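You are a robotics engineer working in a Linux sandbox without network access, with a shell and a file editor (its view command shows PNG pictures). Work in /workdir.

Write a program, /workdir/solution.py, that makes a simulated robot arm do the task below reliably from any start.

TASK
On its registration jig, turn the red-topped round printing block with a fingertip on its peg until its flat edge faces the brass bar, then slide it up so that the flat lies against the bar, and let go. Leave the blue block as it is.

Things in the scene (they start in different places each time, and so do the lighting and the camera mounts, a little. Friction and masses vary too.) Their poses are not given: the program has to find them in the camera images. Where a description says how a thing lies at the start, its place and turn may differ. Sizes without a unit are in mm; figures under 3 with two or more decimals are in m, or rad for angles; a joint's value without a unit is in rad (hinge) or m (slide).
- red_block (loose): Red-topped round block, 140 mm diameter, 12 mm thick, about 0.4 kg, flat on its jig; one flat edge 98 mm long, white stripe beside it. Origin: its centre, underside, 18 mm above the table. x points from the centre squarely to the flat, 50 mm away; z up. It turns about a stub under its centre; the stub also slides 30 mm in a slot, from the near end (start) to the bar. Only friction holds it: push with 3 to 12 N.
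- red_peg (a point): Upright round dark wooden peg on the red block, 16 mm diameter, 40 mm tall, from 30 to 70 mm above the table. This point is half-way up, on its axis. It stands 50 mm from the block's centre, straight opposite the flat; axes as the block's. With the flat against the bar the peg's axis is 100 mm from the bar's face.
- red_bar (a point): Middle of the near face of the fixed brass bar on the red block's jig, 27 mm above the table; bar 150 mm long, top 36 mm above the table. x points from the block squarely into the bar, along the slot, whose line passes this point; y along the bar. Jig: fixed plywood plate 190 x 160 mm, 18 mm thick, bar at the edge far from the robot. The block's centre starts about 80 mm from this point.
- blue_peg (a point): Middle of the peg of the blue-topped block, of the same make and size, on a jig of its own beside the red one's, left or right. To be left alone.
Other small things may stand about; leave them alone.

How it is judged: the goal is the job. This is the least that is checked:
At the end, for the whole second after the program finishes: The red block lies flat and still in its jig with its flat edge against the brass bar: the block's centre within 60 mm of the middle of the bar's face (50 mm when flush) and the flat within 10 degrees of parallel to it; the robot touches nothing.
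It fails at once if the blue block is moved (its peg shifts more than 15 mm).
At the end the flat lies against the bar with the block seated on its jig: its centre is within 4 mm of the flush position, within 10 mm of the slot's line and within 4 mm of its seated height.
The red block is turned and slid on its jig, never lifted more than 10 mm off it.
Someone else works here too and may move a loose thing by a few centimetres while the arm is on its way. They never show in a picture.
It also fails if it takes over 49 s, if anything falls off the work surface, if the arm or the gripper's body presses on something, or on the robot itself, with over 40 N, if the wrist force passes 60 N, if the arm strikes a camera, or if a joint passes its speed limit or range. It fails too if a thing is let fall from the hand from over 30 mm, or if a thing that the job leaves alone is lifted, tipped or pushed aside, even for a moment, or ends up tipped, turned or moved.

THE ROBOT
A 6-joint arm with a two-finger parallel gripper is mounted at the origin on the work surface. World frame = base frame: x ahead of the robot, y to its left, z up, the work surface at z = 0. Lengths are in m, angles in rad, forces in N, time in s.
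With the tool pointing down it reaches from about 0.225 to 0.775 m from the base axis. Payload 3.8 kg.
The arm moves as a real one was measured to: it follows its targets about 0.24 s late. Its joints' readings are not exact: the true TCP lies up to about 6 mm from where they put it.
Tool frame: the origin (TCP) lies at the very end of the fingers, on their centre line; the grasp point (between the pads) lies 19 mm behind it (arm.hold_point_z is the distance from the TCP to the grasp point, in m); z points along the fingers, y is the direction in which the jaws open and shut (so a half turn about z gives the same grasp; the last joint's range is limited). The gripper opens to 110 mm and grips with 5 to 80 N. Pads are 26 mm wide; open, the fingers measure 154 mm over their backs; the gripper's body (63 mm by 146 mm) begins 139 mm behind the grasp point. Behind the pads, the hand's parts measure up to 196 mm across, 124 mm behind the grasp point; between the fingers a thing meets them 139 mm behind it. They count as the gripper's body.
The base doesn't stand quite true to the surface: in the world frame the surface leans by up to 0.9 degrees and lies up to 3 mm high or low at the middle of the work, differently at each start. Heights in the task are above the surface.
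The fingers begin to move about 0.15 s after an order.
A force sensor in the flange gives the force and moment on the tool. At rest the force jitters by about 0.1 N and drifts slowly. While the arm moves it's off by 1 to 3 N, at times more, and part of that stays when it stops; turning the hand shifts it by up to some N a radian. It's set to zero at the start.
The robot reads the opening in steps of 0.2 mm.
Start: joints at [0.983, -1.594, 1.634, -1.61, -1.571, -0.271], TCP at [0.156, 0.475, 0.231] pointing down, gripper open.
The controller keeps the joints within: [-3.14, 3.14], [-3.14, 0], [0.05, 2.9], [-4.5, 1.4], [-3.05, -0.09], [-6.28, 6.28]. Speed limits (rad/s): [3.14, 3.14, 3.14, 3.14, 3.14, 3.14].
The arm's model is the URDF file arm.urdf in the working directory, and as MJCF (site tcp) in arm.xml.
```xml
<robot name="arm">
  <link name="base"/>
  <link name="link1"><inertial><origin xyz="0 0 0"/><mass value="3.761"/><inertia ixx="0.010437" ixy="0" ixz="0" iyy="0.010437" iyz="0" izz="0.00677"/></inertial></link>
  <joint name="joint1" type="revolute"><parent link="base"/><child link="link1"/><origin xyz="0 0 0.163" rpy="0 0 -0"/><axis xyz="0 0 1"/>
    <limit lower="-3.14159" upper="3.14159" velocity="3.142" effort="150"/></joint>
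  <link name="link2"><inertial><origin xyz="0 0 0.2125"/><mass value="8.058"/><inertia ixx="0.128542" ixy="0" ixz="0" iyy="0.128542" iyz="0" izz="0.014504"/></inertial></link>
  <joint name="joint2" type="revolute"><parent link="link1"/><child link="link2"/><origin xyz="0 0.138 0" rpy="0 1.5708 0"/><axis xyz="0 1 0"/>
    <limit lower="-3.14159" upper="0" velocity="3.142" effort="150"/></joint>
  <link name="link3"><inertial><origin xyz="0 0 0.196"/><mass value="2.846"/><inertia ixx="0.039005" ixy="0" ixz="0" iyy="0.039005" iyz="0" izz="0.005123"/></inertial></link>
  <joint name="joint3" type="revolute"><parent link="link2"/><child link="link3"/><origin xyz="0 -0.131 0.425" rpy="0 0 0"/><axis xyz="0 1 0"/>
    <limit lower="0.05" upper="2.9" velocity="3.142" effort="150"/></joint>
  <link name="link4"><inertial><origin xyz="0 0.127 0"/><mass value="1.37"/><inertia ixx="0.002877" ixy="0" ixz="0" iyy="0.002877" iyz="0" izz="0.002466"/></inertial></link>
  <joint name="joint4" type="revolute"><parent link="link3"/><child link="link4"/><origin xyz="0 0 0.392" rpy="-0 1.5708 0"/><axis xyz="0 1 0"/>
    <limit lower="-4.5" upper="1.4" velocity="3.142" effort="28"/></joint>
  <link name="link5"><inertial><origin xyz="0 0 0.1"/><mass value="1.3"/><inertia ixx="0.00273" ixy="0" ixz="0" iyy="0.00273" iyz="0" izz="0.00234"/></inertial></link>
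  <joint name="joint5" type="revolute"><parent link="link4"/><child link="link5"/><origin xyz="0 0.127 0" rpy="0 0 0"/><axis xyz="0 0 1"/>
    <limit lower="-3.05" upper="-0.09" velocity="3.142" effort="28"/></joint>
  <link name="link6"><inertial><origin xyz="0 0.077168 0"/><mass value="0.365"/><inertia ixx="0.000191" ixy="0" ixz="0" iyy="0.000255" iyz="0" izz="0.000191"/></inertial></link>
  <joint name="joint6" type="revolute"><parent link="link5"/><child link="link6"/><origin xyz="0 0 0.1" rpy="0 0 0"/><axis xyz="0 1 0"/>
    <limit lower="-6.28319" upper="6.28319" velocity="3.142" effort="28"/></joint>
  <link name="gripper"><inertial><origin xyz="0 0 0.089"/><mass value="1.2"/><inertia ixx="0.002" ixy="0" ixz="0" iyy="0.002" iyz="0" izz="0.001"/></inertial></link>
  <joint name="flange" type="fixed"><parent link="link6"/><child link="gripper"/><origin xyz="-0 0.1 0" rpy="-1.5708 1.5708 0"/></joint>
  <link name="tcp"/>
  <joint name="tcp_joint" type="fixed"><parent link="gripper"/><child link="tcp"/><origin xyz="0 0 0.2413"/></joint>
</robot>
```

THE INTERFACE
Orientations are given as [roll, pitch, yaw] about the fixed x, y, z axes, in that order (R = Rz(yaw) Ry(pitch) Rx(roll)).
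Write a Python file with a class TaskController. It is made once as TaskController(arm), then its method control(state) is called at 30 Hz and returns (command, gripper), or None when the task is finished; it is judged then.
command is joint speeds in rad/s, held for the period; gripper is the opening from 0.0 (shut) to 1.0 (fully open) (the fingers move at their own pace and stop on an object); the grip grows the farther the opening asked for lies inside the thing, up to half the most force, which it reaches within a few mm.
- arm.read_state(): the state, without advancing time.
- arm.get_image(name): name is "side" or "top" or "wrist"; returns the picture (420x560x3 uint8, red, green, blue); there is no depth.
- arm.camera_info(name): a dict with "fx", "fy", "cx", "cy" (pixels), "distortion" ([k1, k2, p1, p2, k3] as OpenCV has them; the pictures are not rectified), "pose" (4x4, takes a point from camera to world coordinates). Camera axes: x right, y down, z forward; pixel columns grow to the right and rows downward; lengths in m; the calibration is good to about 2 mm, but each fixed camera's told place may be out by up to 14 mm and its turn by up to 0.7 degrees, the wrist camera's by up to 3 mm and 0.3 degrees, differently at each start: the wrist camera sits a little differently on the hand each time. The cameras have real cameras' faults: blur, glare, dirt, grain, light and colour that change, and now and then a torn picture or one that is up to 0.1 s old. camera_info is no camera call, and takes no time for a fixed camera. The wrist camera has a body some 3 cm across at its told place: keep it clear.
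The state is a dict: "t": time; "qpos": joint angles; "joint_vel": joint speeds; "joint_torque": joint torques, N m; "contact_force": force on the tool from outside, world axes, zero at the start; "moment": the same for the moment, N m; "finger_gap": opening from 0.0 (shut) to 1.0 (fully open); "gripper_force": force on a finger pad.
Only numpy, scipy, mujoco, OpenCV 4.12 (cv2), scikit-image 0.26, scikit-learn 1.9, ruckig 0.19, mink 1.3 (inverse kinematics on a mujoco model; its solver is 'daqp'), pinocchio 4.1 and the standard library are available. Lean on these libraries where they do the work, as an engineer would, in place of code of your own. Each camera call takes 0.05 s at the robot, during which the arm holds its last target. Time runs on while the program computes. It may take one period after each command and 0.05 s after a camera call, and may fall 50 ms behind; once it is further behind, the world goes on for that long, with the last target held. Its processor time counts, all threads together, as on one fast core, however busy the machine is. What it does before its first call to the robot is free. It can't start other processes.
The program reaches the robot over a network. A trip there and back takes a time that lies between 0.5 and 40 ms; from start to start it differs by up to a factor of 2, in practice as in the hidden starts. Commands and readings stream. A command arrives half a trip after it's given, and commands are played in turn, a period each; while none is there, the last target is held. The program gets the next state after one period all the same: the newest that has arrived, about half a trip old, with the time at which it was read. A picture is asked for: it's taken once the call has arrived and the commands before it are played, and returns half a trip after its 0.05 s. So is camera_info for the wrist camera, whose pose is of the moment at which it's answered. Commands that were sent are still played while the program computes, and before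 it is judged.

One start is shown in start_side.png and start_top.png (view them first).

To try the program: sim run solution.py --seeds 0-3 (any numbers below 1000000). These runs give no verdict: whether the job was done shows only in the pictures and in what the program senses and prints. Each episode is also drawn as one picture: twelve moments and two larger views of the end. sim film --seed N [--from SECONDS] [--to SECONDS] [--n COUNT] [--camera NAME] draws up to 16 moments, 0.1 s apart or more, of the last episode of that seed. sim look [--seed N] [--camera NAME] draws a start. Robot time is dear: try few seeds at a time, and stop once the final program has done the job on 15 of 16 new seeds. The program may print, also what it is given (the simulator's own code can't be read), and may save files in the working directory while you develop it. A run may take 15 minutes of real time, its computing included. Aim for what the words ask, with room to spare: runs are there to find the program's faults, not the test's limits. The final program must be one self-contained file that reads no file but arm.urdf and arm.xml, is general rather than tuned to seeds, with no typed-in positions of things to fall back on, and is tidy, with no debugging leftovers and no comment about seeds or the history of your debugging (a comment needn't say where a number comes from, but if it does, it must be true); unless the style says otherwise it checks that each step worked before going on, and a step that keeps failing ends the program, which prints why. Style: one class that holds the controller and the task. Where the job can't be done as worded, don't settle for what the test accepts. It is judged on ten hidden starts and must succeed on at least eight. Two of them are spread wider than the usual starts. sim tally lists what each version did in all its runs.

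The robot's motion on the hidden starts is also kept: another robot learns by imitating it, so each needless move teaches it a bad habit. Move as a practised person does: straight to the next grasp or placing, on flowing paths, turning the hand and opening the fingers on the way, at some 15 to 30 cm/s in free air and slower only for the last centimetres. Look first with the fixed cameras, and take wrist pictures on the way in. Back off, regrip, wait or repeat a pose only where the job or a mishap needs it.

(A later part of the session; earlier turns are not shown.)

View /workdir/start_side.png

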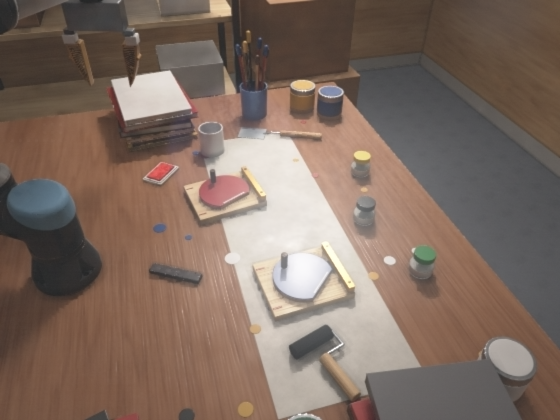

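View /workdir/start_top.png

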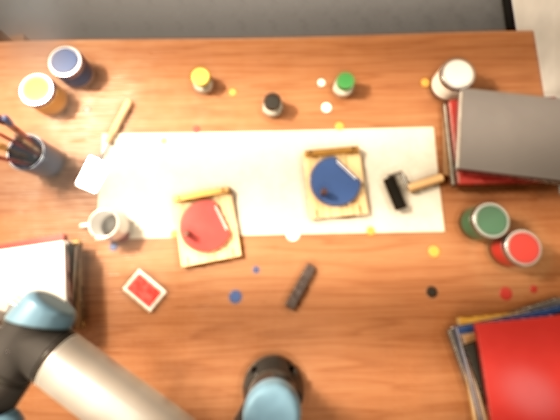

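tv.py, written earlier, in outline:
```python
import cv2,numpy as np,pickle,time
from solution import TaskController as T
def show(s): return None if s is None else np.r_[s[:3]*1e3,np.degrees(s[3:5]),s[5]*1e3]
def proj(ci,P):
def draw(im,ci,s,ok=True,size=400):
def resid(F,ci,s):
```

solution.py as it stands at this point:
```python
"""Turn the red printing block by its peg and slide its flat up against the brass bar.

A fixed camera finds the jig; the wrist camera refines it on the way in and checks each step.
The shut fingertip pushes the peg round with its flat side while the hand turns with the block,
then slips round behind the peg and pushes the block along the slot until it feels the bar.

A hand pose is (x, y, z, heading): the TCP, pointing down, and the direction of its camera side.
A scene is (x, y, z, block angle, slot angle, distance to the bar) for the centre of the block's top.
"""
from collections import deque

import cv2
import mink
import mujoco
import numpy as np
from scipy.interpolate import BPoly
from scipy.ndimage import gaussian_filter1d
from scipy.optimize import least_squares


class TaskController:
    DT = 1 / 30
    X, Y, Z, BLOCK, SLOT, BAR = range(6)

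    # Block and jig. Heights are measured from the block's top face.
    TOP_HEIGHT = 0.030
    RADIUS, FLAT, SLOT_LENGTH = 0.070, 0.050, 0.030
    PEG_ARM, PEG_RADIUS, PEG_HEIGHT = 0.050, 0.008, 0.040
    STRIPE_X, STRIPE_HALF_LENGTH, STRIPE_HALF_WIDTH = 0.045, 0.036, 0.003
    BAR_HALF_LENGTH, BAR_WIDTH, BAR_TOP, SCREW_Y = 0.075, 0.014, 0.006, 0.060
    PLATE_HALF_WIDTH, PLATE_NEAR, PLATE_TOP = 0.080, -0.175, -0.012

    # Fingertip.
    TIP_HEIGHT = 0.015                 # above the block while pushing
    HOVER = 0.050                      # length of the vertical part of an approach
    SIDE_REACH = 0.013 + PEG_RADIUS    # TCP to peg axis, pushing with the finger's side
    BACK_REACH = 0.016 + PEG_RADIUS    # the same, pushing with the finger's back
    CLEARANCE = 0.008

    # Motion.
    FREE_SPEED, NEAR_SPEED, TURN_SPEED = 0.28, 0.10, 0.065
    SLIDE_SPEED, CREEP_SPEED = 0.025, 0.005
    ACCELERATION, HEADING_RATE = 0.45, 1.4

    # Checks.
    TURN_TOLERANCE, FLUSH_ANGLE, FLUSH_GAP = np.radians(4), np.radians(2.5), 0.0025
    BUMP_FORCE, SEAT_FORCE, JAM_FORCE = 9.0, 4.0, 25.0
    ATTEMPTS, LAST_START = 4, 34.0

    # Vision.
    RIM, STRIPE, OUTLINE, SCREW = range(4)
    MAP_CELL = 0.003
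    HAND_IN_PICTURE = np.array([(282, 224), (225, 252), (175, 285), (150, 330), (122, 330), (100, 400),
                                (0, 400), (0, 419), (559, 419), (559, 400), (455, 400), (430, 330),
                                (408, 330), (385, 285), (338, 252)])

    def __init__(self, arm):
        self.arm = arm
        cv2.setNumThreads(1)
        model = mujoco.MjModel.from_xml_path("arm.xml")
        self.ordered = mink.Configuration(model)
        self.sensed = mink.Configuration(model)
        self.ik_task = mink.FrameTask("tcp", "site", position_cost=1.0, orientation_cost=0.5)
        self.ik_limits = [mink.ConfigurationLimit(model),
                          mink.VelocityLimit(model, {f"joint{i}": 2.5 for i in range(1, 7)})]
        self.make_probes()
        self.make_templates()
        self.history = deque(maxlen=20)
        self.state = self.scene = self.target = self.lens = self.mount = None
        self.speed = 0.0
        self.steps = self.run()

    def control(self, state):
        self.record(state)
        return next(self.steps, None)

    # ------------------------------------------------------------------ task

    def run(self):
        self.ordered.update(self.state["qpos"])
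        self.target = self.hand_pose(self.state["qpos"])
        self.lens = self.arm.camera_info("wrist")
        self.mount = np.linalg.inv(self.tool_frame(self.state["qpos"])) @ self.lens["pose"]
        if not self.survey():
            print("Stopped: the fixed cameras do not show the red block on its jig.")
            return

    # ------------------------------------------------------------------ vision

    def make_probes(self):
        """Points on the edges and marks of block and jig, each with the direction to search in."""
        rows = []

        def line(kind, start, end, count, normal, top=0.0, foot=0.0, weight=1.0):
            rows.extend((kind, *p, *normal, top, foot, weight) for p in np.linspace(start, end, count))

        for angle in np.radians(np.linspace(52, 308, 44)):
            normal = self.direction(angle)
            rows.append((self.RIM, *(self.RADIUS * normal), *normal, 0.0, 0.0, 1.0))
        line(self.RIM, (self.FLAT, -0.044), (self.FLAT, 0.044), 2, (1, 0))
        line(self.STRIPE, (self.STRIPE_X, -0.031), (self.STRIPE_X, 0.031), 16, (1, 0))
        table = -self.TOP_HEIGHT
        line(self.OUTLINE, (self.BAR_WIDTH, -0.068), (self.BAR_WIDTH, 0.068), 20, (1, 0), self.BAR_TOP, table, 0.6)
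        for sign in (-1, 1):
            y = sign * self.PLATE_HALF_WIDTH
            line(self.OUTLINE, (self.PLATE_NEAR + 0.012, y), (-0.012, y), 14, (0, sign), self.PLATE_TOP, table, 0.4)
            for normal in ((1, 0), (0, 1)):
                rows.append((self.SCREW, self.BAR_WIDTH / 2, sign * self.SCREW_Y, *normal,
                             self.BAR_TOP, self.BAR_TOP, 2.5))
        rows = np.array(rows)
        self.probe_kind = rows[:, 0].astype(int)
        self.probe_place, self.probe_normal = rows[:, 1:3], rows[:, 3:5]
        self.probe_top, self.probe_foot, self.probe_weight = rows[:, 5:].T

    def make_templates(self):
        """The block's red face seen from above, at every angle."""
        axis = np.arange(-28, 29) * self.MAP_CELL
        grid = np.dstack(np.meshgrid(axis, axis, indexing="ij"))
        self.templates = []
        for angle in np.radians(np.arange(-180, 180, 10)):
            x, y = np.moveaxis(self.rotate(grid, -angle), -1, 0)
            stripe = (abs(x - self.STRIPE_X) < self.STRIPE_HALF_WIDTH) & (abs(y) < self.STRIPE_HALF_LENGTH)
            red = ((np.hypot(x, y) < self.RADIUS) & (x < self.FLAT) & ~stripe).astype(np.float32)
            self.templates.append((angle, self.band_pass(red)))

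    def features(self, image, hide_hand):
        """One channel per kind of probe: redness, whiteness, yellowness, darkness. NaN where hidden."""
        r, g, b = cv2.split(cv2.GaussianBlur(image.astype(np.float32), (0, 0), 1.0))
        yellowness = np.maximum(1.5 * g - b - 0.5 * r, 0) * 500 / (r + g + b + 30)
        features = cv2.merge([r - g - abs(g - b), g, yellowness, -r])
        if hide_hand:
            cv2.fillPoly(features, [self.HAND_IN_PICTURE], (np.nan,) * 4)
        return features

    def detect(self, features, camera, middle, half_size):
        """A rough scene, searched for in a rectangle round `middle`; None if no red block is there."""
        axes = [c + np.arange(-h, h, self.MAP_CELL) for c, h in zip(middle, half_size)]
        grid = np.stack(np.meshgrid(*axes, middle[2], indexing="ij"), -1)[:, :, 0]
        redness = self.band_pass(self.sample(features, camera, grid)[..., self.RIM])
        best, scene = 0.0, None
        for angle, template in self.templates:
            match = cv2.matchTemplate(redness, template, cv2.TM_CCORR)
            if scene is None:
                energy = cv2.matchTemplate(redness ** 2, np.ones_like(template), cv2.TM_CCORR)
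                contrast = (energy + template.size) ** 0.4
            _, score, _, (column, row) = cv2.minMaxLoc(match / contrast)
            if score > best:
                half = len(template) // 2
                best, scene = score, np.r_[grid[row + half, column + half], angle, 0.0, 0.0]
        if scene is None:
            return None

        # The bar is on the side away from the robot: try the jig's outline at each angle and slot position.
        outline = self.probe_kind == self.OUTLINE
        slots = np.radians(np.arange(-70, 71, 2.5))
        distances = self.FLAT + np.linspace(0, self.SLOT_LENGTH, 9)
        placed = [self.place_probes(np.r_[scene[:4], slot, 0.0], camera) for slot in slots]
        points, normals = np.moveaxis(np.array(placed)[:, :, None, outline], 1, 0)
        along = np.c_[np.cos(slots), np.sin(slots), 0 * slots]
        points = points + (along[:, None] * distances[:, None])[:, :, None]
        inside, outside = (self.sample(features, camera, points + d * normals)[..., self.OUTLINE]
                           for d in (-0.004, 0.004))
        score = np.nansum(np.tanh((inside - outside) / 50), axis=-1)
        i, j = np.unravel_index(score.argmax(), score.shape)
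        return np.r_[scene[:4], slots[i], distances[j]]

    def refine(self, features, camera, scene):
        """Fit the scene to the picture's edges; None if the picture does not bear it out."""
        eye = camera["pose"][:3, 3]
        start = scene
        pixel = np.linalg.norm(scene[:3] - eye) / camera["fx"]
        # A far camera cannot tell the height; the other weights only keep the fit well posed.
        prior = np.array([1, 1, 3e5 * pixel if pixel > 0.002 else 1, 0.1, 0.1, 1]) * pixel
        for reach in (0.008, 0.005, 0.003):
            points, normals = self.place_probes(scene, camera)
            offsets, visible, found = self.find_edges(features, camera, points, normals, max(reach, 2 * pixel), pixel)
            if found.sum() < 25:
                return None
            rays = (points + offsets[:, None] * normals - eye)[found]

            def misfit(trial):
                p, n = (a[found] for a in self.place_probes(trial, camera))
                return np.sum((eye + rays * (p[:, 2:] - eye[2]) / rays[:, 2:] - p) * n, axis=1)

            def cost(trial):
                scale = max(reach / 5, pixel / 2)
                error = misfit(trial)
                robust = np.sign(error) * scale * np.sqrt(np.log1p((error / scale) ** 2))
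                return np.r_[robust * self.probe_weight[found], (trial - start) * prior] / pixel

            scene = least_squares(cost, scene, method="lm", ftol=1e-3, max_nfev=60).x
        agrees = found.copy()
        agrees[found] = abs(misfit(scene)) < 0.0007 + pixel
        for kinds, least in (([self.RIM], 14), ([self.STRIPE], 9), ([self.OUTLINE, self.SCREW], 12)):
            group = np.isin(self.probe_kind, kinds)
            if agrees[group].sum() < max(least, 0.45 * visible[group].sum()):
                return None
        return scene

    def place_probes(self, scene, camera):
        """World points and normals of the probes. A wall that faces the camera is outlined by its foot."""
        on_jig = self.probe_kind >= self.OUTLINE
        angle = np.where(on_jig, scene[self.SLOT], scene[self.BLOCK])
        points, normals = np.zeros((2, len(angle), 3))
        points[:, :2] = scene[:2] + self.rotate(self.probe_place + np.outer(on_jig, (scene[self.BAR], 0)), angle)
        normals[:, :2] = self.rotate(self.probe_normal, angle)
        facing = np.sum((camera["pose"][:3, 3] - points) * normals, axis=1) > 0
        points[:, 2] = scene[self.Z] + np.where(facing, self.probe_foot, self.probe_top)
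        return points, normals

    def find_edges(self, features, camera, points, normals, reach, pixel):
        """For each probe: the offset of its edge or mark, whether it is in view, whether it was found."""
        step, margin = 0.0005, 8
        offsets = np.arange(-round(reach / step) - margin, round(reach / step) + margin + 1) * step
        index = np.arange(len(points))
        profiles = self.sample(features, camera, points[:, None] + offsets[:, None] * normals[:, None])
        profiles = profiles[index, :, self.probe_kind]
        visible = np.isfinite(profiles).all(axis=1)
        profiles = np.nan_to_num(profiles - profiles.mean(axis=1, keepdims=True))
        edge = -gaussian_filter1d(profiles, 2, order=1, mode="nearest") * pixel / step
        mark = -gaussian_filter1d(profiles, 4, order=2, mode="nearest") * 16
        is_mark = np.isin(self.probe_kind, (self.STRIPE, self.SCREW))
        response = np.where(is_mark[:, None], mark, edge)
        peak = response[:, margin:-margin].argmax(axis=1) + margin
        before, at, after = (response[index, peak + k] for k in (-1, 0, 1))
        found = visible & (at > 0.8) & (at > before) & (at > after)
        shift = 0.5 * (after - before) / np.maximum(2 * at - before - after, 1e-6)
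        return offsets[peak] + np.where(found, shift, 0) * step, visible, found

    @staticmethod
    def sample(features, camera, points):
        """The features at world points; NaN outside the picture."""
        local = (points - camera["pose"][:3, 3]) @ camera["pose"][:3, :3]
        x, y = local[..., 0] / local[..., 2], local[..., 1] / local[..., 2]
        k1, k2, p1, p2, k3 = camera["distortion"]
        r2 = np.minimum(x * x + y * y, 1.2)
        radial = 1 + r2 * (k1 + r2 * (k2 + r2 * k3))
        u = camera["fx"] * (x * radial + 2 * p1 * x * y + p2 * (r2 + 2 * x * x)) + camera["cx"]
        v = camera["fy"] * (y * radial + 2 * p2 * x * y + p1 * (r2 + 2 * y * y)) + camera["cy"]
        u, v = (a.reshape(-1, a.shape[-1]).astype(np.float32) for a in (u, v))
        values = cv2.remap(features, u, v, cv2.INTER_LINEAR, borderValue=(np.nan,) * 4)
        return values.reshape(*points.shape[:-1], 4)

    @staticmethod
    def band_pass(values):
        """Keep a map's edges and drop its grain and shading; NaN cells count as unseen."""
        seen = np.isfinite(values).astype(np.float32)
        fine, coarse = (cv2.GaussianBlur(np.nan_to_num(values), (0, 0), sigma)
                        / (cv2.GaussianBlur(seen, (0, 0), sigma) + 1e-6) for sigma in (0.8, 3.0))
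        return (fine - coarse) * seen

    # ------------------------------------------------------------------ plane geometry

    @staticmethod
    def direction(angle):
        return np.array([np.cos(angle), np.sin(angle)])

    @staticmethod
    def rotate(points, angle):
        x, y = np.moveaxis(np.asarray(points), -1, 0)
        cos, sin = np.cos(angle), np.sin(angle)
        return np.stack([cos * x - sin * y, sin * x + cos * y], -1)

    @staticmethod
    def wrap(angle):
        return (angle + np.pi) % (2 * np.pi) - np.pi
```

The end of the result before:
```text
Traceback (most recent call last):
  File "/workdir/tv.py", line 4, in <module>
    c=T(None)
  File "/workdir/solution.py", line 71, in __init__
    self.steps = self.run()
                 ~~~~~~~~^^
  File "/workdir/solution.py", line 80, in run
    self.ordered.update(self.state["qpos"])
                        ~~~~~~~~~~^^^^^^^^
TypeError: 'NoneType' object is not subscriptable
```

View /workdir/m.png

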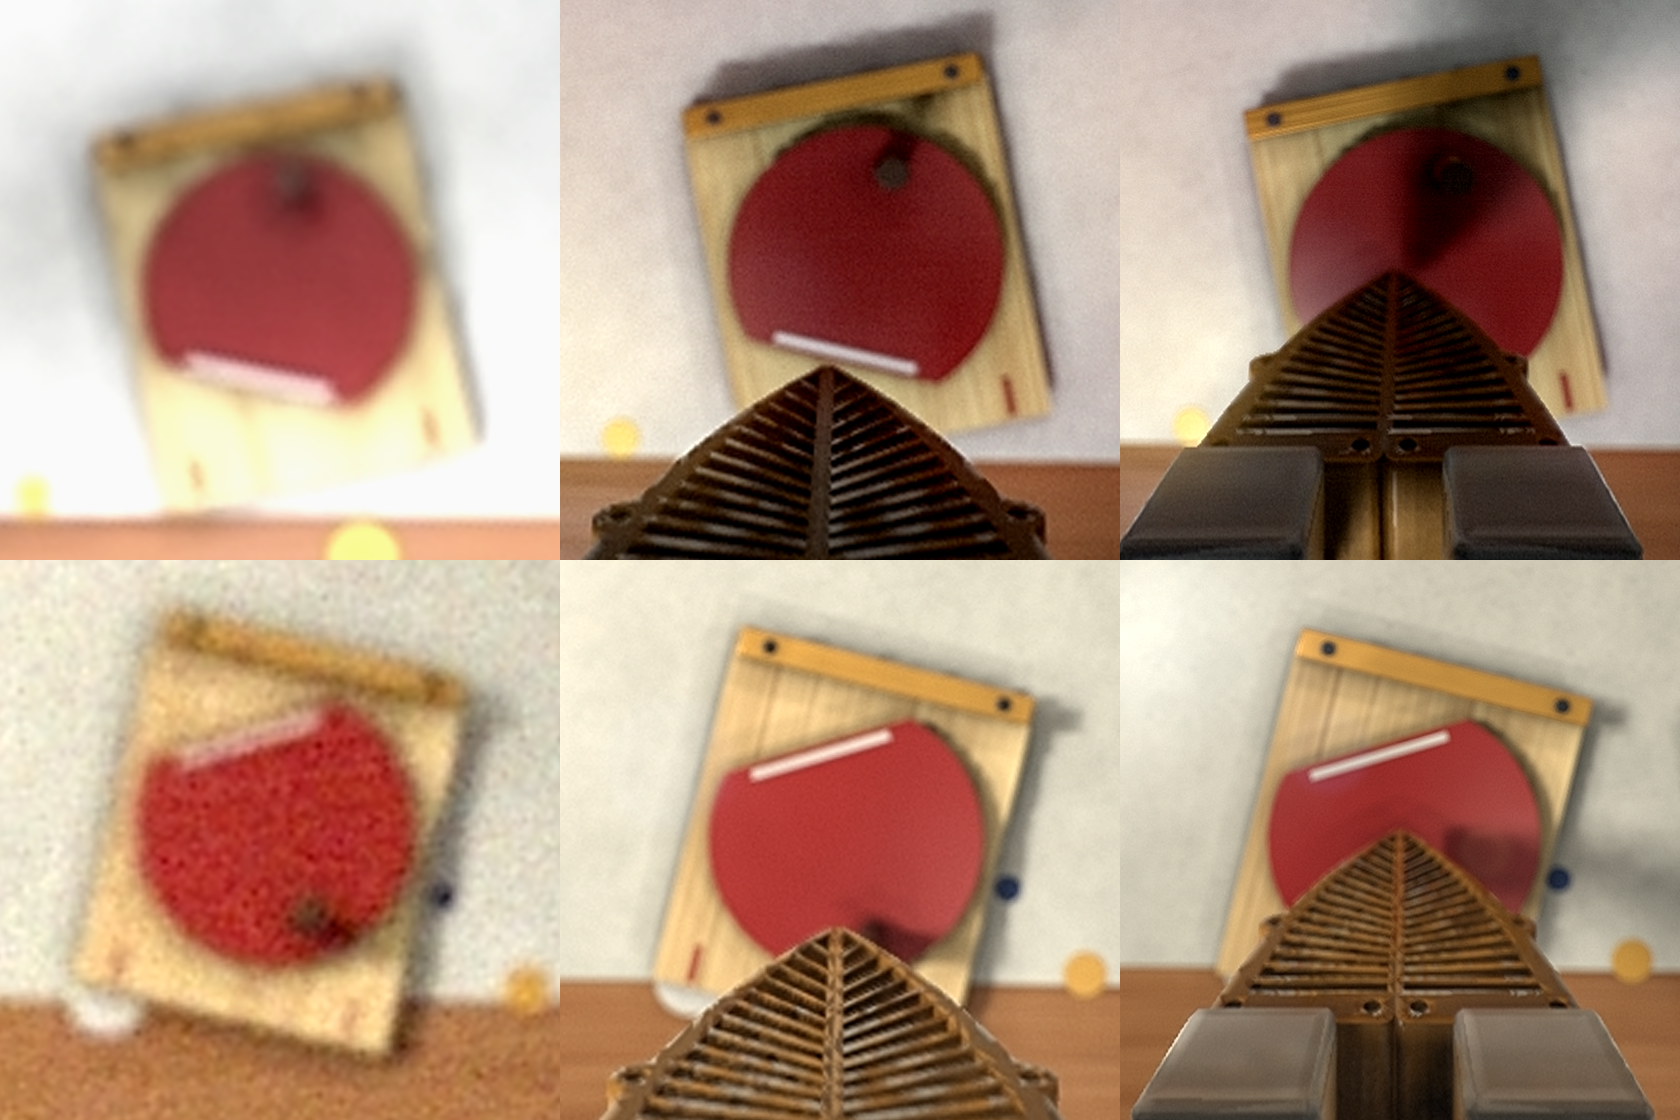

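```bash
cd /workdir; (cat head_part.py; echo "        yield"; cat vision_part.py) > solution.py; OMP_NUM_THREADS=1 python3 tv.py
```

View /workdir/m.png

```text
side [488.   119.    30.   170.    10.    76.25] None 0.031 0.017
top [479.   152.    30.   170.    12.5   76.25] [480.43 150.83  29.6  167.22  11.5   80.46] 0.031 0.013
     [-2.09 -0.54 -0.24   nan  0.58  0.23] [ 0.25  0.7   0.07 -1.17]
wrist [492.43 135.83  29.6  170.    10.    80.  ] None 0.023 0.011
wrist [ 492.43  135.83   29.6  -180.     10.     80.  ] None 0.023 0.012
wrist [ 492.43  135.83   29.6  -170.     10.     80.  ] None 0.024 0.014
side [ 476. -136.   30.   20.  -15.   80.] [ 475.45 -132.26   30.51   17.12  -13.43   81.14] 0.028 0.012
     [ 0.29  2.02  0.1   0.72  0.4  -1.14] [-0.15 -1.9  -0.37  0.44]
top [ 473.   -142.     30.     20.    -12.5    76.25] [ 472.08 -142.     29.75   15.88  -13.19   80.68] 0.028 0.012
     [-0.75 -1.74 -0.36 -2.03  2.01  2.6 ] [-0.16  0.44  0.35 -0.49]
wrist [ 466.08 -148.     29.75   20.    -12.5    76.25] [ 463.81 -147.9    23.5    16.31  -13.87   78.92] 0.023 0.01
     [-0.09 -0.17 -0.09 -0.04  1.82  0.77] [ 0.05 -0.39 -0.01  0.29]
wrist [ 463.81 -147.9    23.5    20.    -15.     80.  ] [ 463.35 -147.25   24.15   16.34  -13.85   78.85] 0.023 0.009
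     [-0.15  0.09 -0.06 -0.05  1.83  0.55] [ 0.07 -0.31 -0.02  0.2 ]
wrist [ 463.35 -147.25   24.15   20.    -15.     80.  ] [ 463.12 -146.98   24.47   16.38  -13.85   78.81] 0.026 0.009
     [-0.18  0.09 -0.02 -0.05  1.32  0.26] [ 0.07 -0.28 -0.04  0.19]
```

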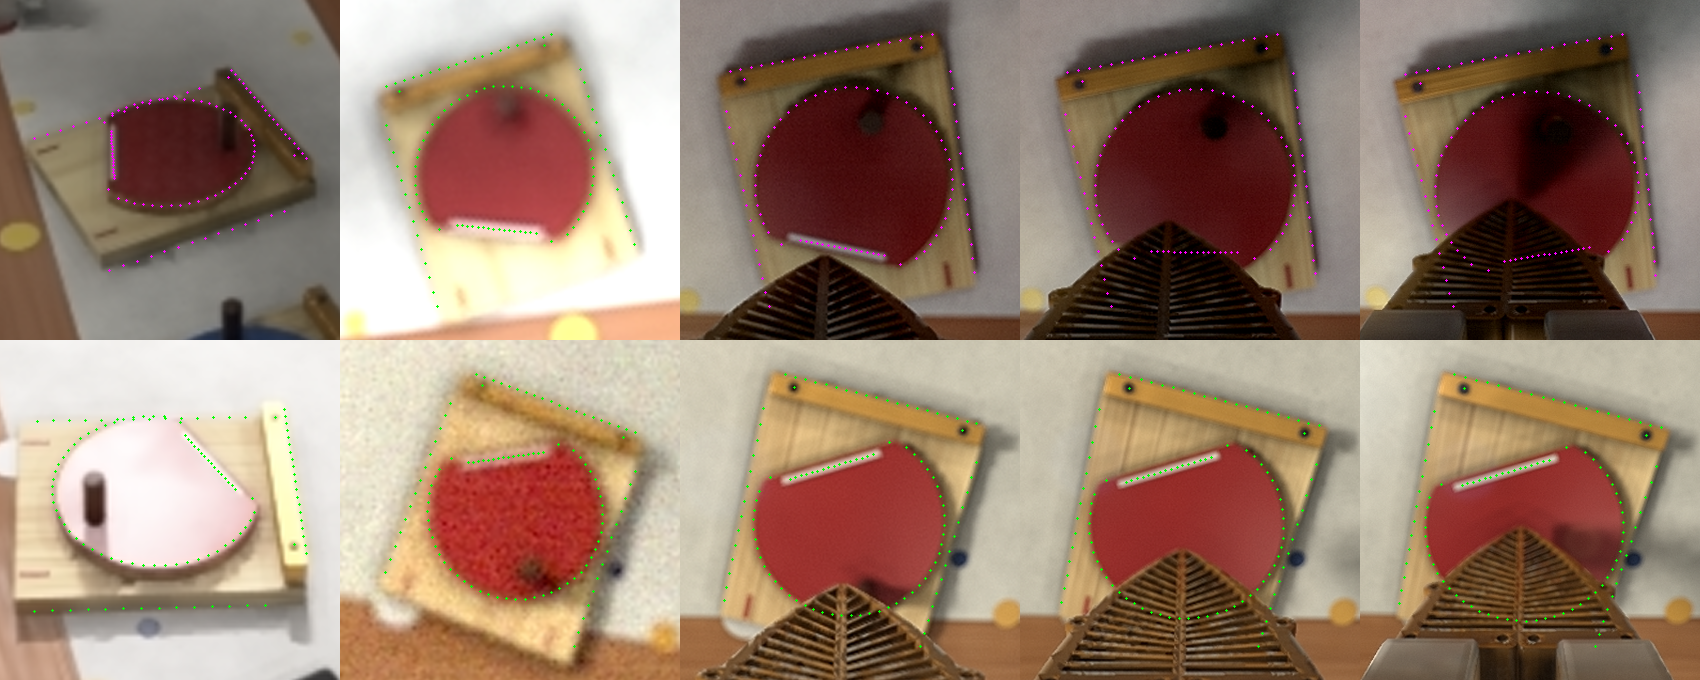

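```bash
cd /workdir; python3 - <<'E'
h=open('head_part.py').read()
h=h[:h.index('    def control(self')]
h=h.replace('''        self.speed = 0.0
''','''        self.heights = []
        self.velocity = np.zeros(4)
        self.side = self.facing = 1     # side: +1 turns the block clockwise; facing: where the camera is
        self.side_reach = self.SIDE_REACH
''').replace("ACCELERATION, HEADING_RATE = 0.45, 1.4","ACCELERATION = 0.45\n    METRIC = np.array([1, 1, 1, 0.12])  # a radian of heading counts as this much path").replace("0.28, 0.10, 0.065","0.30, 0.08, 0.13")
open('head_part.py','w').write(h)
E
cat > task_part.py <<'E'
    def control(self, state):
        self.record(state)
        return next(self.steps, None)

    # ------------------------------------------------------------------ task

    def run(self):
        """The whole job, yielding one command per period. Each step returns what went wrong, or None."""
        self.ordered.update(self.state["qpos"])
        self.target = self.hand_pose(self.state["qpos"])
        self.lens = self.arm.camera_info("wrist")
        self.mount = np.linalg.inv(self.tool_frame(self.state["qpos"])) @ self.lens["pose"]
        if not self.survey():
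            print("Stopped: the fixed cameras do not show the red block on its jig.")
            return
        self.facing = self.shorter_way()
        for _ in range(self.ATTEMPTS):
            self.side, self.side_reach = self.shorter_way(), self.SIDE_REACH
            fault = (yield from self.reach_peg()) or (yield from self.turn()) or (yield from self.slide())
            seen = yield from self.let_go()
            fault = fault or self.check_flush(seen)
            if not fault:
                print(f"Done: {self.describe()}.")
                return
            print(f"At {self.state['t']:.1f} s: {fault}.")
            if self.state["t"] > self.LAST_START:
                break
        print(f"Stopped after repeated tries: {fault}.")

    def reach_peg(self):
        """Bring the fingertip down beside the peg, correcting the aim from wrist pictures on the way."""
        for distance in (0.15, 0.06):
            path, speeds = self.approach_path()
            if self.arc_length(path)[-1] > distance:
                yield from self.follow(path, speeds, leave=distance)
                self.look()
        for _ in range(2 * self.ATTEMPTS):
            yield from self.follow(*self.approach_path())
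            if self.look() is None:
                yield from self.hold(3)
            elif np.linalg.norm((self.landing_pose(self.CLEARANCE) - self.target)[:2]) < self.CLEARANCE / 2:
                break
        else:
            return "the wrist camera gives no steady sight of the block"
        beside, close = self.landing_pose(self.CLEARANCE), self.landing_pose(self.CLEARANCE / 2)
        path = self.curve(self.target, beside + (0, 0, self.HOVER / 2, 0), beside, beside, close)
        if not (yield from self.follow(path, np.linspace(self.NEAR_SPEED, self.SLIDE_SPEED, len(path)),
                                       stop=self.force_guard(self.BUMP_FORCE))):
            return "the fingertip met something on its way down"

    def turn(self):
        """Push the peg round its circle until the flat faces the bar."""
        jammed = self.force_guard(self.JAM_FORCE)
        for left in np.radians((110, 50, 12)):
            if self.turn_left(self.ordered_angle()) < left + np.radians(16):
                continue
            path = self.turning_path()
            leave = self.arc_length(path)[-1] * left / self.turn_left(self.ordered_angle())
            if not (yield from self.follow(path, self.to_rest(path, self.TURN_SPEED), leave, jammed)):
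                return "the block jammed while turning"
            self.measure_reach(self.look(block_angle=self.pushed_angle(self.hand_pose(self.state["qpos"]))))
        for _ in range(self.ATTEMPTS):
            path = self.turning_path()
            if not (yield from self.follow(path, self.to_rest(path, self.TURN_SPEED), stop=jammed)):
                return "the block jammed while turning"
            yield from self.hold(9)
            self.scene[self.BLOCK] = self.scene[self.SLOT]
            hand = self.look(tries=3)
            if hand is None:
                return "the block is not in sight after the turn"
            self.measure_reach(hand)
            left = self.turn_left(self.ordered_angle())
            if abs(self.skew()) < 2 * self.TURN_TOLERANCE and abs(left) < self.TURN_TOLERANCE:
                return None
            if left < self.TURN_TOLERANCE:
                break
        return f"the turn left {self.describe()}"

    def slide(self):
        """Slip round behind the peg and push along the slot until the bar is felt."""
        jammed = self.force_guard(self.JAM_FORCE)
        along = np.r_[self.direction(self.scene[self.SLOT]), 0, 0]
        across = np.r_[self.direction(self.scene[self.SLOT] + np.pi / 2), 0, 0]
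        behind = np.r_[self.peg(), self.target[2:]] - self.BACK_REACH * along
        aside = -self.side * across
        path = self.curve(self.target, self.target + 0.007 * aside - 0.004 * along,
                          behind + 0.034 * aside - 0.012 * along, behind + 0.008 * aside - 0.018 * along,
                          behind - 0.012 * along, behind - 0.006 * along)
        if not (yield from self.follow(path, np.linspace(self.NEAR_SPEED, self.SLIDE_SPEED, len(path)), stop=jammed)):
            return "the fingertip caught on the peg"

        gap = self.scene[self.BAR] - self.FLAT
        end = behind + gap * along
        if not (yield from self.follow(self.curve(self.target, end), self.SLIDE_SPEED, 0.012, jammed)):
            return "the block jammed while sliding"
        hand = self.look()
        if hand is not None and self.scene[self.BAR] - self.FLAT < gap - 0.002:
            ahead = self.scene[self.BAR] - self.FLAT - (self.target - hand) @ along
            end = self.target + ahead * along + self.PEG_ARM * self.skew() * across

        seated = self.force_guard(self.SEAT_FORCE, -along[:3])
        path = self.curve(self.target, end - 0.001 * along)
        if (yield from self.follow(path, np.linspace(self.SLIDE_SPEED, self.CREEP_SPEED, len(path)), stop=seated)):
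            yield from self.follow(self.curve(self.target, end + 0.006 * along), self.CREEP_SPEED, stop=seated)

    def let_go(self):
        """Draw the fingertip away from the peg and up; returns whether the block was seen afterwards."""
        rise = self.scene[self.Z] + self.TIP_HEIGHT + self.HOVER - self.target[2]
        if rise > 0.005:
            away = self.target[:2] - self.peg()
            clear = self.target + np.r_[1.5 * self.CLEARANCE * away / np.linalg.norm(away), 0, 0]
            path = self.curve(self.target, clear, clear + (0, 0, rise, 0))
            yield from self.follow(path, self.to_rest(path, self.FREE_SPEED))
            yield from self.hold(6)
        return self.look(tries=3) is not None

    def check_flush(self, seen):
        if not seen:
            return "the block is not in sight after the slide"
        if abs(self.skew()) > self.FLUSH_ANGLE or self.scene[self.BAR] - self.FLAT > self.FLUSH_GAP:
            return f"the slide left {self.describe()}"

    def describe(self):
        return (f"the flat {1000 * (self.scene[self.BAR] - self.FLAT):.1f} mm from the bar "
                f"and {np.degrees(self.skew()):.1f} degrees off parallel")

    # ------------------------------------------------------------------ where to push

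    def peg(self):
        return self.scene[:2] - self.PEG_ARM * self.direction(self.scene[self.BLOCK])

    def skew(self):
        return self.wrap(self.scene[self.BLOCK] - self.scene[self.SLOT])

    def shorter_way(self):
        return 1 if self.skew() > 0 else -1

    def turn_left(self, angle):
        """The turn still to make from a block angle, the chosen way round; may be a little over a half turn."""
        return self.wrap(self.side * (angle - self.scene[self.SLOT]) - 0.3) + 0.3

    def turning_pose(self, angle, clearance=0.0):
        """The hand pose whose finger side lies square against the peg at this block angle."""
        place = self.scene[:2] + self.rotate((-self.PEG_ARM, -self.side * (self.side_reach + clearance)), angle)
        return np.r_[place, self.scene[self.Z] + self.TIP_HEIGHT, angle - self.facing * np.pi / 2]

    def pushed_angle(self, hand):
        """The block angle to which a fingertip at this place has pushed the peg."""
        x, y = hand[:2] - self.scene[:2]
        return np.arctan2(y, x) - np.arctan2(-self.side * self.side_reach, -self.PEG_ARM)

    def ordered_angle(self):
        return self.pushed_angle(self.target)

    def measure_reach(self, hand):
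        """Learn from a picture taken in contact how far the peg seems to be from the TCP."""
        if hand is not None:
            reach = self.side * self.facing * (hand[:2] - self.peg()) @ self.direction(hand[3])
            if abs(reach - self.SIDE_REACH) < self.CLEARANCE:
                self.side_reach = reach

    def landing_pose(self, clearance):
        if self.turn_left(self.scene[self.BLOCK]) < 0:
            self.side = -self.side
        angle = self.scene[self.SLOT] + self.side * self.turn_left(self.scene[self.BLOCK])
        return self.turning_pose(angle, clearance)

    def approach_path(self):
        """A curve that carries on the present motion and ends, heading down, above the landing place."""
        start, end = self.target, self.landing_pose(self.CLEARANCE) + (0, 0, self.HOVER, 0)
        third = np.linalg.norm((end - start)[:3]) / 3
        above = end + (0, 0, np.clip(0.7 * (start[2] - end[2]), 0, third), 0)
        course = self.velocity if self.velocity.any() else above - start
        path = self.curve(start, start + third * course / (np.linalg.norm(course[:3]) + 1e-9), above, end)
        path[:, 2] = np.maximum(path[:, 2], min(start[2], end[2]))
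        path[:, 3] = self.curve(start, start + 0.45 * (end - start), end, end)[:, 3]
        speeds = np.full(len(path), self.FREE_SPEED)
        speeds[-1] = self.NEAR_SPEED
        return path, speeds

    def turning_path(self):
        slot = self.scene[self.SLOT]
        angles = np.linspace(slot + self.side * self.turn_left(self.ordered_angle()), slot, 60)
        path = np.array([self.turning_pose(angle) for angle in angles])
        mismatch = self.target - path[0]
        return path + self.curve(mismatch, mismatch, 0 * mismatch, 0 * mismatch)

    # ------------------------------------------------------------------ motion

    def follow(self, path, speeds, leave=0.0, stop=None):
        """Move along a path, up to `leave` short of its end; False if `stop` ended the move early."""
        distance = self.arc_length(path)
        braking = 2 * self.ACCELERATION * distance
        limit = np.minimum.accumulate((np.square(speeds) + braking)[::-1])[::-1] - braking
        speed, done = np.linalg.norm(self.velocity * self.METRIC), 0.0
        while done < distance[-1] - leave - max(speed * self.DT / 2, 1e-6):
            if stop and stop():
                self.velocity = np.zeros(4)
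                return False
            allowed = np.sqrt(max(np.interp(done, distance, limit), self.CREEP_SPEED ** 2))
            speed = min(speed + self.ACCELERATION * self.DT, allowed)
            done += speed * self.DT
            yield self.command(np.array([np.interp(done, distance, column) for column in path.T]))
        if not leave and limit[-1] < 1e-9:
            yield self.command(path[-1])
        return True

    def hold(self, periods):
        for _ in range(periods):
            yield self.command(self.target)

    def command(self, pose):
        """The joint speeds that take the arm's target to this pose in one period, fingers shut."""
        self.velocity, self.target = (pose - self.target) / self.DT, pose
        rotation = mink.SO3.from_rpy_radians(np.pi, 0.0, pose[3] + np.pi)
        self.ik_task.set_target(mink.SE3.from_rotation_and_translation(rotation, pose[:3]))
        speeds = mink.solve_ik(self.ordered, [self.ik_task], self.DT, "daqp", damping=1e-6, limits=self.ik_limits)
        self.ordered.integrate_inplace(speeds, self.DT)
        return speeds, 0.0

    def force_guard(self, limit, direction=None):
        """A test for whether the force has grown by `limit` from now, along `direction` if one is given."""
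        def force(count):
            return np.mean([state["contact_force"] for state in list(self.history)[-count:]], axis=0)

        def exceeded():
            change = force(2) - before
            return (np.linalg.norm(change) if direction is None else change @ direction) > limit

        before = force(4)
        return exceeded

    def record(self, state):
        self.state = state
        if not self.history or state["t"] > self.history[-1]["t"]:
            self.history.append(state)

    def tool_frame(self, joints):
        self.sensed.update(joints)
        return self.sensed.get_transform_frame_to_world("tcp", "site").as_matrix()

    def hand_pose(self, joints):
        frame = self.tool_frame(joints)
        return np.r_[frame[:3, 3], np.arctan2(-frame[1, 0], -frame[0, 0])]

    def arc_length(self, path):
        return np.r_[0, np.cumsum(np.linalg.norm(np.diff(path, axis=0) * self.METRIC, axis=1))]

    @staticmethod
    def curve(*poses):
        """A Bezier curve with these control poses."""
        return BPoly(np.array(poses)[:, None], [0, 1])(np.linspace(0, 1, 60))

    @staticmethod
    def to_rest(path, speed):
        return np.r_[np.full(len(path) - 1, speed), 0.0]

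    # ------------------------------------------------------------------ looking

    def survey(self):
        """Find block and jig anywhere within reach in front of the robot."""
        for name in ("top", "side") * self.ATTEMPTS:
            features = self.features(self.arm.get_image(name), hide_hand=False)
            camera = self.arm.camera_info(name)
            rough = self.detect(features, camera, (0.5, 0.0, self.TOP_HEIGHT), (0.33, 0.55))
            self.scene = None if rough is None else self.refine(features, camera, rough)
            if self.scene is not None:
                return True
        return False

    def look(self, block_angle=None, tries=1):
        """Update the scene from a wrist picture; returns the hand's pose at that moment, or None.

        `block_angle` is the angle expected in the middle of a turn. The slot's angle is then kept,
        as a late picture from a turning hand would spoil it.
        """
        for _ in range(tries):
            features = self.features(self.arm.get_image("wrist"), hide_hand=True)
            self.record(self.arm.read_state())
            times = [state["t"] for state in self.history]
            joints = np.array([np.interp(times[-1] - self.PICTURE_AGE, times, column)
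                               for column in np.transpose([state["qpos"] for state in self.history])])
            camera = dict(self.lens, pose=self.tool_frame(joints) @ self.mount)
            if block_angle is not None:
                self.scene[self.BLOCK] = block_angle
            scene = self.refine(features, camera, self.scene)
            if scene is None:
                rough = self.detect(features, camera, self.scene[:3], (0.14, 0.14))
                scene = None if rough is None else self.refine(features, camera, rough)
            if scene is not None:
                if block_angle is not None:
                    scene[self.SLOT] = self.scene[self.SLOT]
                self.heights.append(scene[self.Z])
                scene[self.Z] = np.median(self.heights)
                self.scene = scene
                return self.hand_pose(joints)
        return None
E
sed -i 's/    MAP_CELL = 0.003/    MAP_CELL = 0.003\n    PICTURE_AGE = 0.05/' head_part.py
cat > dev_part.py <<'E'


import pickle, time
_Base = TaskController
class TaskController(_Base):
    def __init__(s, arm):
        super().__init__(arm); s.tr=[]; s.pics=[]
    def features(s, im, hide_hand):
        s.pics.append(dict(im=im, wrist=hide_hand, fits=[])); return super().features(im, hide_hand)
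    def refine(s, F, cam, sc):
        r=super().refine(F,cam,sc); p=s.pics[-1]
        p.update(cam=cam,t=s.state['t'],hist=list(s.history),mount=s.mount,phase=s.phase()); p['fits'].append((sc.copy(),None if r is None else r.copy())); return r
    def phase(s): return getattr(s,'ph','start')
    def reach_peg(s): s.ph='reach'; return super().reach_peg()
    def turn(s): s.ph='turn'; return super().turn()
    def slide(s): s.ph='slide'; return super().slide()
    def let_go(s): s.ph='letgo'; return super().let_go()
    def control(s, st):
        r=super().control(st)
        s.tr.append(np.r_[st['t'],s.target,s.hand_pose(st['qpos']),st['contact_force'],st['finger_gap'],['start','reach','turn','slide','letgo'].index(s.phase()),st['qpos']])
        if r is None:
            n='data/run_%05d.pkl'%(int(s.pics[0]['im'].sum())%100000); print(n)
            pickle.dump((s.pics,np.array(s.tr)),open(n,'wb'))
        return r
E
cat > build.sh <<'E'
cat head_part.py task_part.py vision_part.py > solution.py; cat solution.py dev_part.py > dev.py
E
cat > an.py <<'E'
import sys; from tv import *
import warnings; warnings.simplefilter('ignore')
try:
    import matplotlib; matplotlib.use('Agg'); import matplotlib.pyplot as plt
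except ImportError: plt=None
def plot(t,Y,lo,hi,w=840,h=260,title='',grid=None):
    o=np.full((h,w,3),255,np.uint8); X=(t-t[0])/(t[-1]-t[0])*w
    for k in range(int(t[0])+1,int(t[-1])+1): x=int((k-t[0])/(t[-1]-t[0])*w); o[:,x%w]=225; cv2.putText(o,str(k),(x,h-3),0,.35,(0,0,0))
    for g in np.arange(lo,hi,grid): y=int((hi-g)/(hi-lo)*(h-1)); o[y]=225; cv2.putText(o,'%g'%g,(0,y),0,.35,(0,0,0))
    for y,col in zip(Y,[(220,0,0),(0,160,0),(0,0,220),(0,0,0)]): cv2.polylines(o,[np.c_[X,(hi-y)/(hi-lo)*h].astype(np.int32)],False,col,1,cv2.LINE_AA)
    cv2.putText(o,title,(40,14),0,.45,(0,0,0)); return o
out=[];pl=[]
for f in sys.argv[1:]:
    P,tr=pickle.load(open(f,'rb')); print(f)
    for p in P:
        if not p['fits']: print('no detect'); continue
        s0,s=p['fits'][-1]; ex=''
        if s is not None:
            last=s
            if p['wrist']:
                H=p['cam']['pose']@np.linalg.inv(p['mount']); peg=np.r_[s[:2]-.05*c.direction(s[3]),s[2],1]; ex='peg in tool %s skew %.2f'%((np.linalg.inv(H)@peg)[:3]*1e3,np.degrees(c.wrap(s[3]-s[4])))
        print('%5.2f %6s %d'%(p['t'],p['phase'],len(p['fits'])),show(s),ex)
        out.append(draw(p['im'],p['cam'],s0 if s is None else s,s is not None,330))
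    t=tr[:,0]; F=c.rotate(tr[:,9:11],-last[4])
    pl.append(plot(t,[F[:,0],F[:,1],tr[:,11]],-25,25,title=f+' F along/across/z',grid=5))
    pl.append(plot(t[1:],[np.linalg.norm(np.diff(tr[:,k:k+3],axis=0),axis=1)/np.maximum(np.diff(t),.02)*1e3 for k in (1,5)]+[tr[1:,7]*1e3],0,350,title='speed cmd/actual, z',grid=50))
tile(out,5); tile(pl,2,'m2.png')
E
sh build.sh; sim run dev.py --seeds 1-2 | tee log; python3 an.py $(grep -o 'data/run.*pkl' log)
```

View /workdir/m.png

View /workdir/m2.png

```text
seed 1: ran (12.36 s, 2.47 s of it while the program computed)
  peaks (forces smoothed over 0.04 s; joint_speed as a share of its limit): {'wrist_N': 1.72, 'joint_speed': 0.22}
  printed:
    At 4.7 s: the wrist camera gives no steady sight of the block.
    At 6.8 s: the wrist camera gives no steady sight of the block.
    At 8.9 s: the wrist camera gives no steady sight of the block.
    At 10.9 s: the wrist camera gives no steady sight of the block.
    Stopped after repeated tries: the wrist camera gives no steady sight of the block.
    data/run_74845.pkl
seed 2: ran (31.27 s, 0.47 s of it while the program computed)
  peaks (forces smoothed over 0.04 s; joint_speed as a share of its limit): {'wrist_N': 26.08, 'joint_speed': 0.28}
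  printed:
    At 10.9 s: the slide left the flat 2.9 mm from the bar and -2.7 degrees off parallel.
    At 16.7 s: the block is not in sight after the slide.
    At 23.6 s: the block is not in sight after the slide.
    At 29.9 s: the block is not in sight after the slide.
    Stopped after repeated tries: the block is not in sight after the slide.
    data/run_51856.pkl
seed 1 drawn, picture: /workdir/pics/film_4_1.png
seed 2 drawn, picture: /workdir/pics/film_4_2.png
2 run
data/run_74845.pkl
 0.00  start 1 [480.37 150.64  29.58 167.44  11.59  80.68] 
 1.71  reach 2 None 
 2.22  reach 2 None 
 2.68  reach 2 None 
 2.93  reach 2 None 
 3.15  reach 2 None 
 3.37  reach 2 None 
 3.58  reach 2 None 
 3.80  reach 2 None 
 4.02  reach 2 None 
 4.23  reach 2 None 
 4.45  letgo 2 None 
 4.57  letgo 2 None 
 4.67  letgo 2 None 
 4.80  reach 2 None 
 5.02  reach 2 None 
 5.23  reach 2 None 
 5.45  reach 2 None 
 5.67  reach 2 None 
 5.89  reach 2 None 
 6.12  reach 2 None 
 6.34  reach 2 None 
 6.56  letgo 2 None 
 6.67  letgo 2 None 
 6.78  letgo 2 None 
 6.90  reach 2 None 
 7.12  reach 2 None 
 7.33  reach 2 None 
 7.55  reach 2 None 
 7.77  reach 2 None 
 7.98  reach 2 None 
 8.20  reach 2 None 
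 8.42  reach 2 None 
 8.63  letgo 2 None 
 8.75  letgo 2 None 
 8.87  letgo 2 None 
 8.98  reach 2 None 
 9.20  reach 2 None 
 9.42  reach 2 None 
 9.63  reach 2 None 
 9.85  reach 2 None 
10.07  reach 2 None 
10.28  reach 2 None 
10.50  reach 2 None 
10.72  letgo 2 None 
10.83  letgo 2 None 
10.95  letgo 2 None 
data/run_51856.pkl
 0.00  start 1 None 
 0.00  start 1 [ 475.47 -132.42   30.51   17.17  -13.39   81.1 ] 
 2.76  reach 2 None 
 3.12  reach 2 None 
 3.58  reach 2 [ 464.81 -145.77   24.63   16.12  -13.99   78.81] peg in tool [  3.86 -12.62  99.62] skew 30.11
 3.88  reach 1 [ 464.41 -146.02   25.93   15.9   -13.94   78.66] peg in tool [ 19.54 -12.55  73.75] skew 29.84
 5.24   turn 1 [ 463.79 -145.36   26.39   10.29  -14.15   79.53] peg in tool [22.9  -0.81 14.22] skew 24.44
 5.92   turn 1 [ 463.21 -144.93   26.08  -13.08  -14.1    80.53] peg in tool [23.05 -0.75 14.83] skew 1.03
 8.15  slide 2 None 
10.90  letgo 2 [ 490.05 -151.75   26.37  -16.61  -13.88   52.9 ] peg in tool [ 3.1   5.41 60.31] skew -2.73
11.42  reach 1 [ 490.34 -151.6    25.99  -16.61  -13.85   52.87] peg in tool [-7.67  3.41 64.98] skew -2.77
12.85   turn 1 [ 490.18 -151.46   25.43  -16.61  -13.9    52.88] peg in tool [-19.24  -0.19  15.81] skew -2.71
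14.05  slide 1 [ 489.53 -152.02   26.49  -16.56  -13.92   53.06] peg in tool [-6.14 33.54 14.6 ] skew -2.64
16.48  letgo 2 None 
16.60  letgo 2 None 
16.67  letgo 2 None 
17.25  reach 2 None 
17.42  reach 1 [ 492.99 -151.52   24.62  -13.96  -14.1    50.73] peg in tool [-23.7    8.91  66.54] skew 0.14
18.05  reach 1 [ 493.49 -152.03   23.45  -13.95  -13.81   50.33] peg in tool [ 0.46  1.27 67.6 ] skew -0.14
18.58  reach 1 [ 493.23 -151.88   24.32  -13.95  -13.47   50.05] peg in tool [-0.76 -0.46 66.65] skew -0.47
19.98   turn 1 [ 492.9  -151.3    24.67  -14.02  -14.15   50.66] peg in tool [-20.65  -0.47  16.49] skew 0.12
21.22  slide 2 None 
23.42  letgo 2 None 
23.48  letgo 2 None 
23.55  letgo 2 None 
24.14  reach 2 None 
24.31  reach 1 [ 493.26 -152.01   23.79  -13.82  -13.36   50.34] peg in tool [22.26  7.01 67.01] skew -0.46
24.91  reach 1 [ 493.47 -152.05   23.43  -13.92  -13.61   50.28] peg in tool [ 1.85  0.35 67.19] skew -0.30
26.31   turn 2 None 
26.38   turn 1 [ 492.9  -151.28   24.66  -14.01  -14.15   50.61] peg in tool [-20.39  -0.74  15.53] skew 0.15
27.61  slide 1 [ 492.36 -151.98   25.86  -14.12  -14.16   50.76] peg in tool [-5.82 33.47 14.23] skew 0.03
29.77  letgo 2 None 
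29.84  letgo 2 None 
29.91  letgo 2 None
```

```text
read_image /workdir/m.png failed: ret.returncode=1, ret.stderr=b'convert: the picture is 1650x5610 pixels; each side may be at most 4096\n'
```

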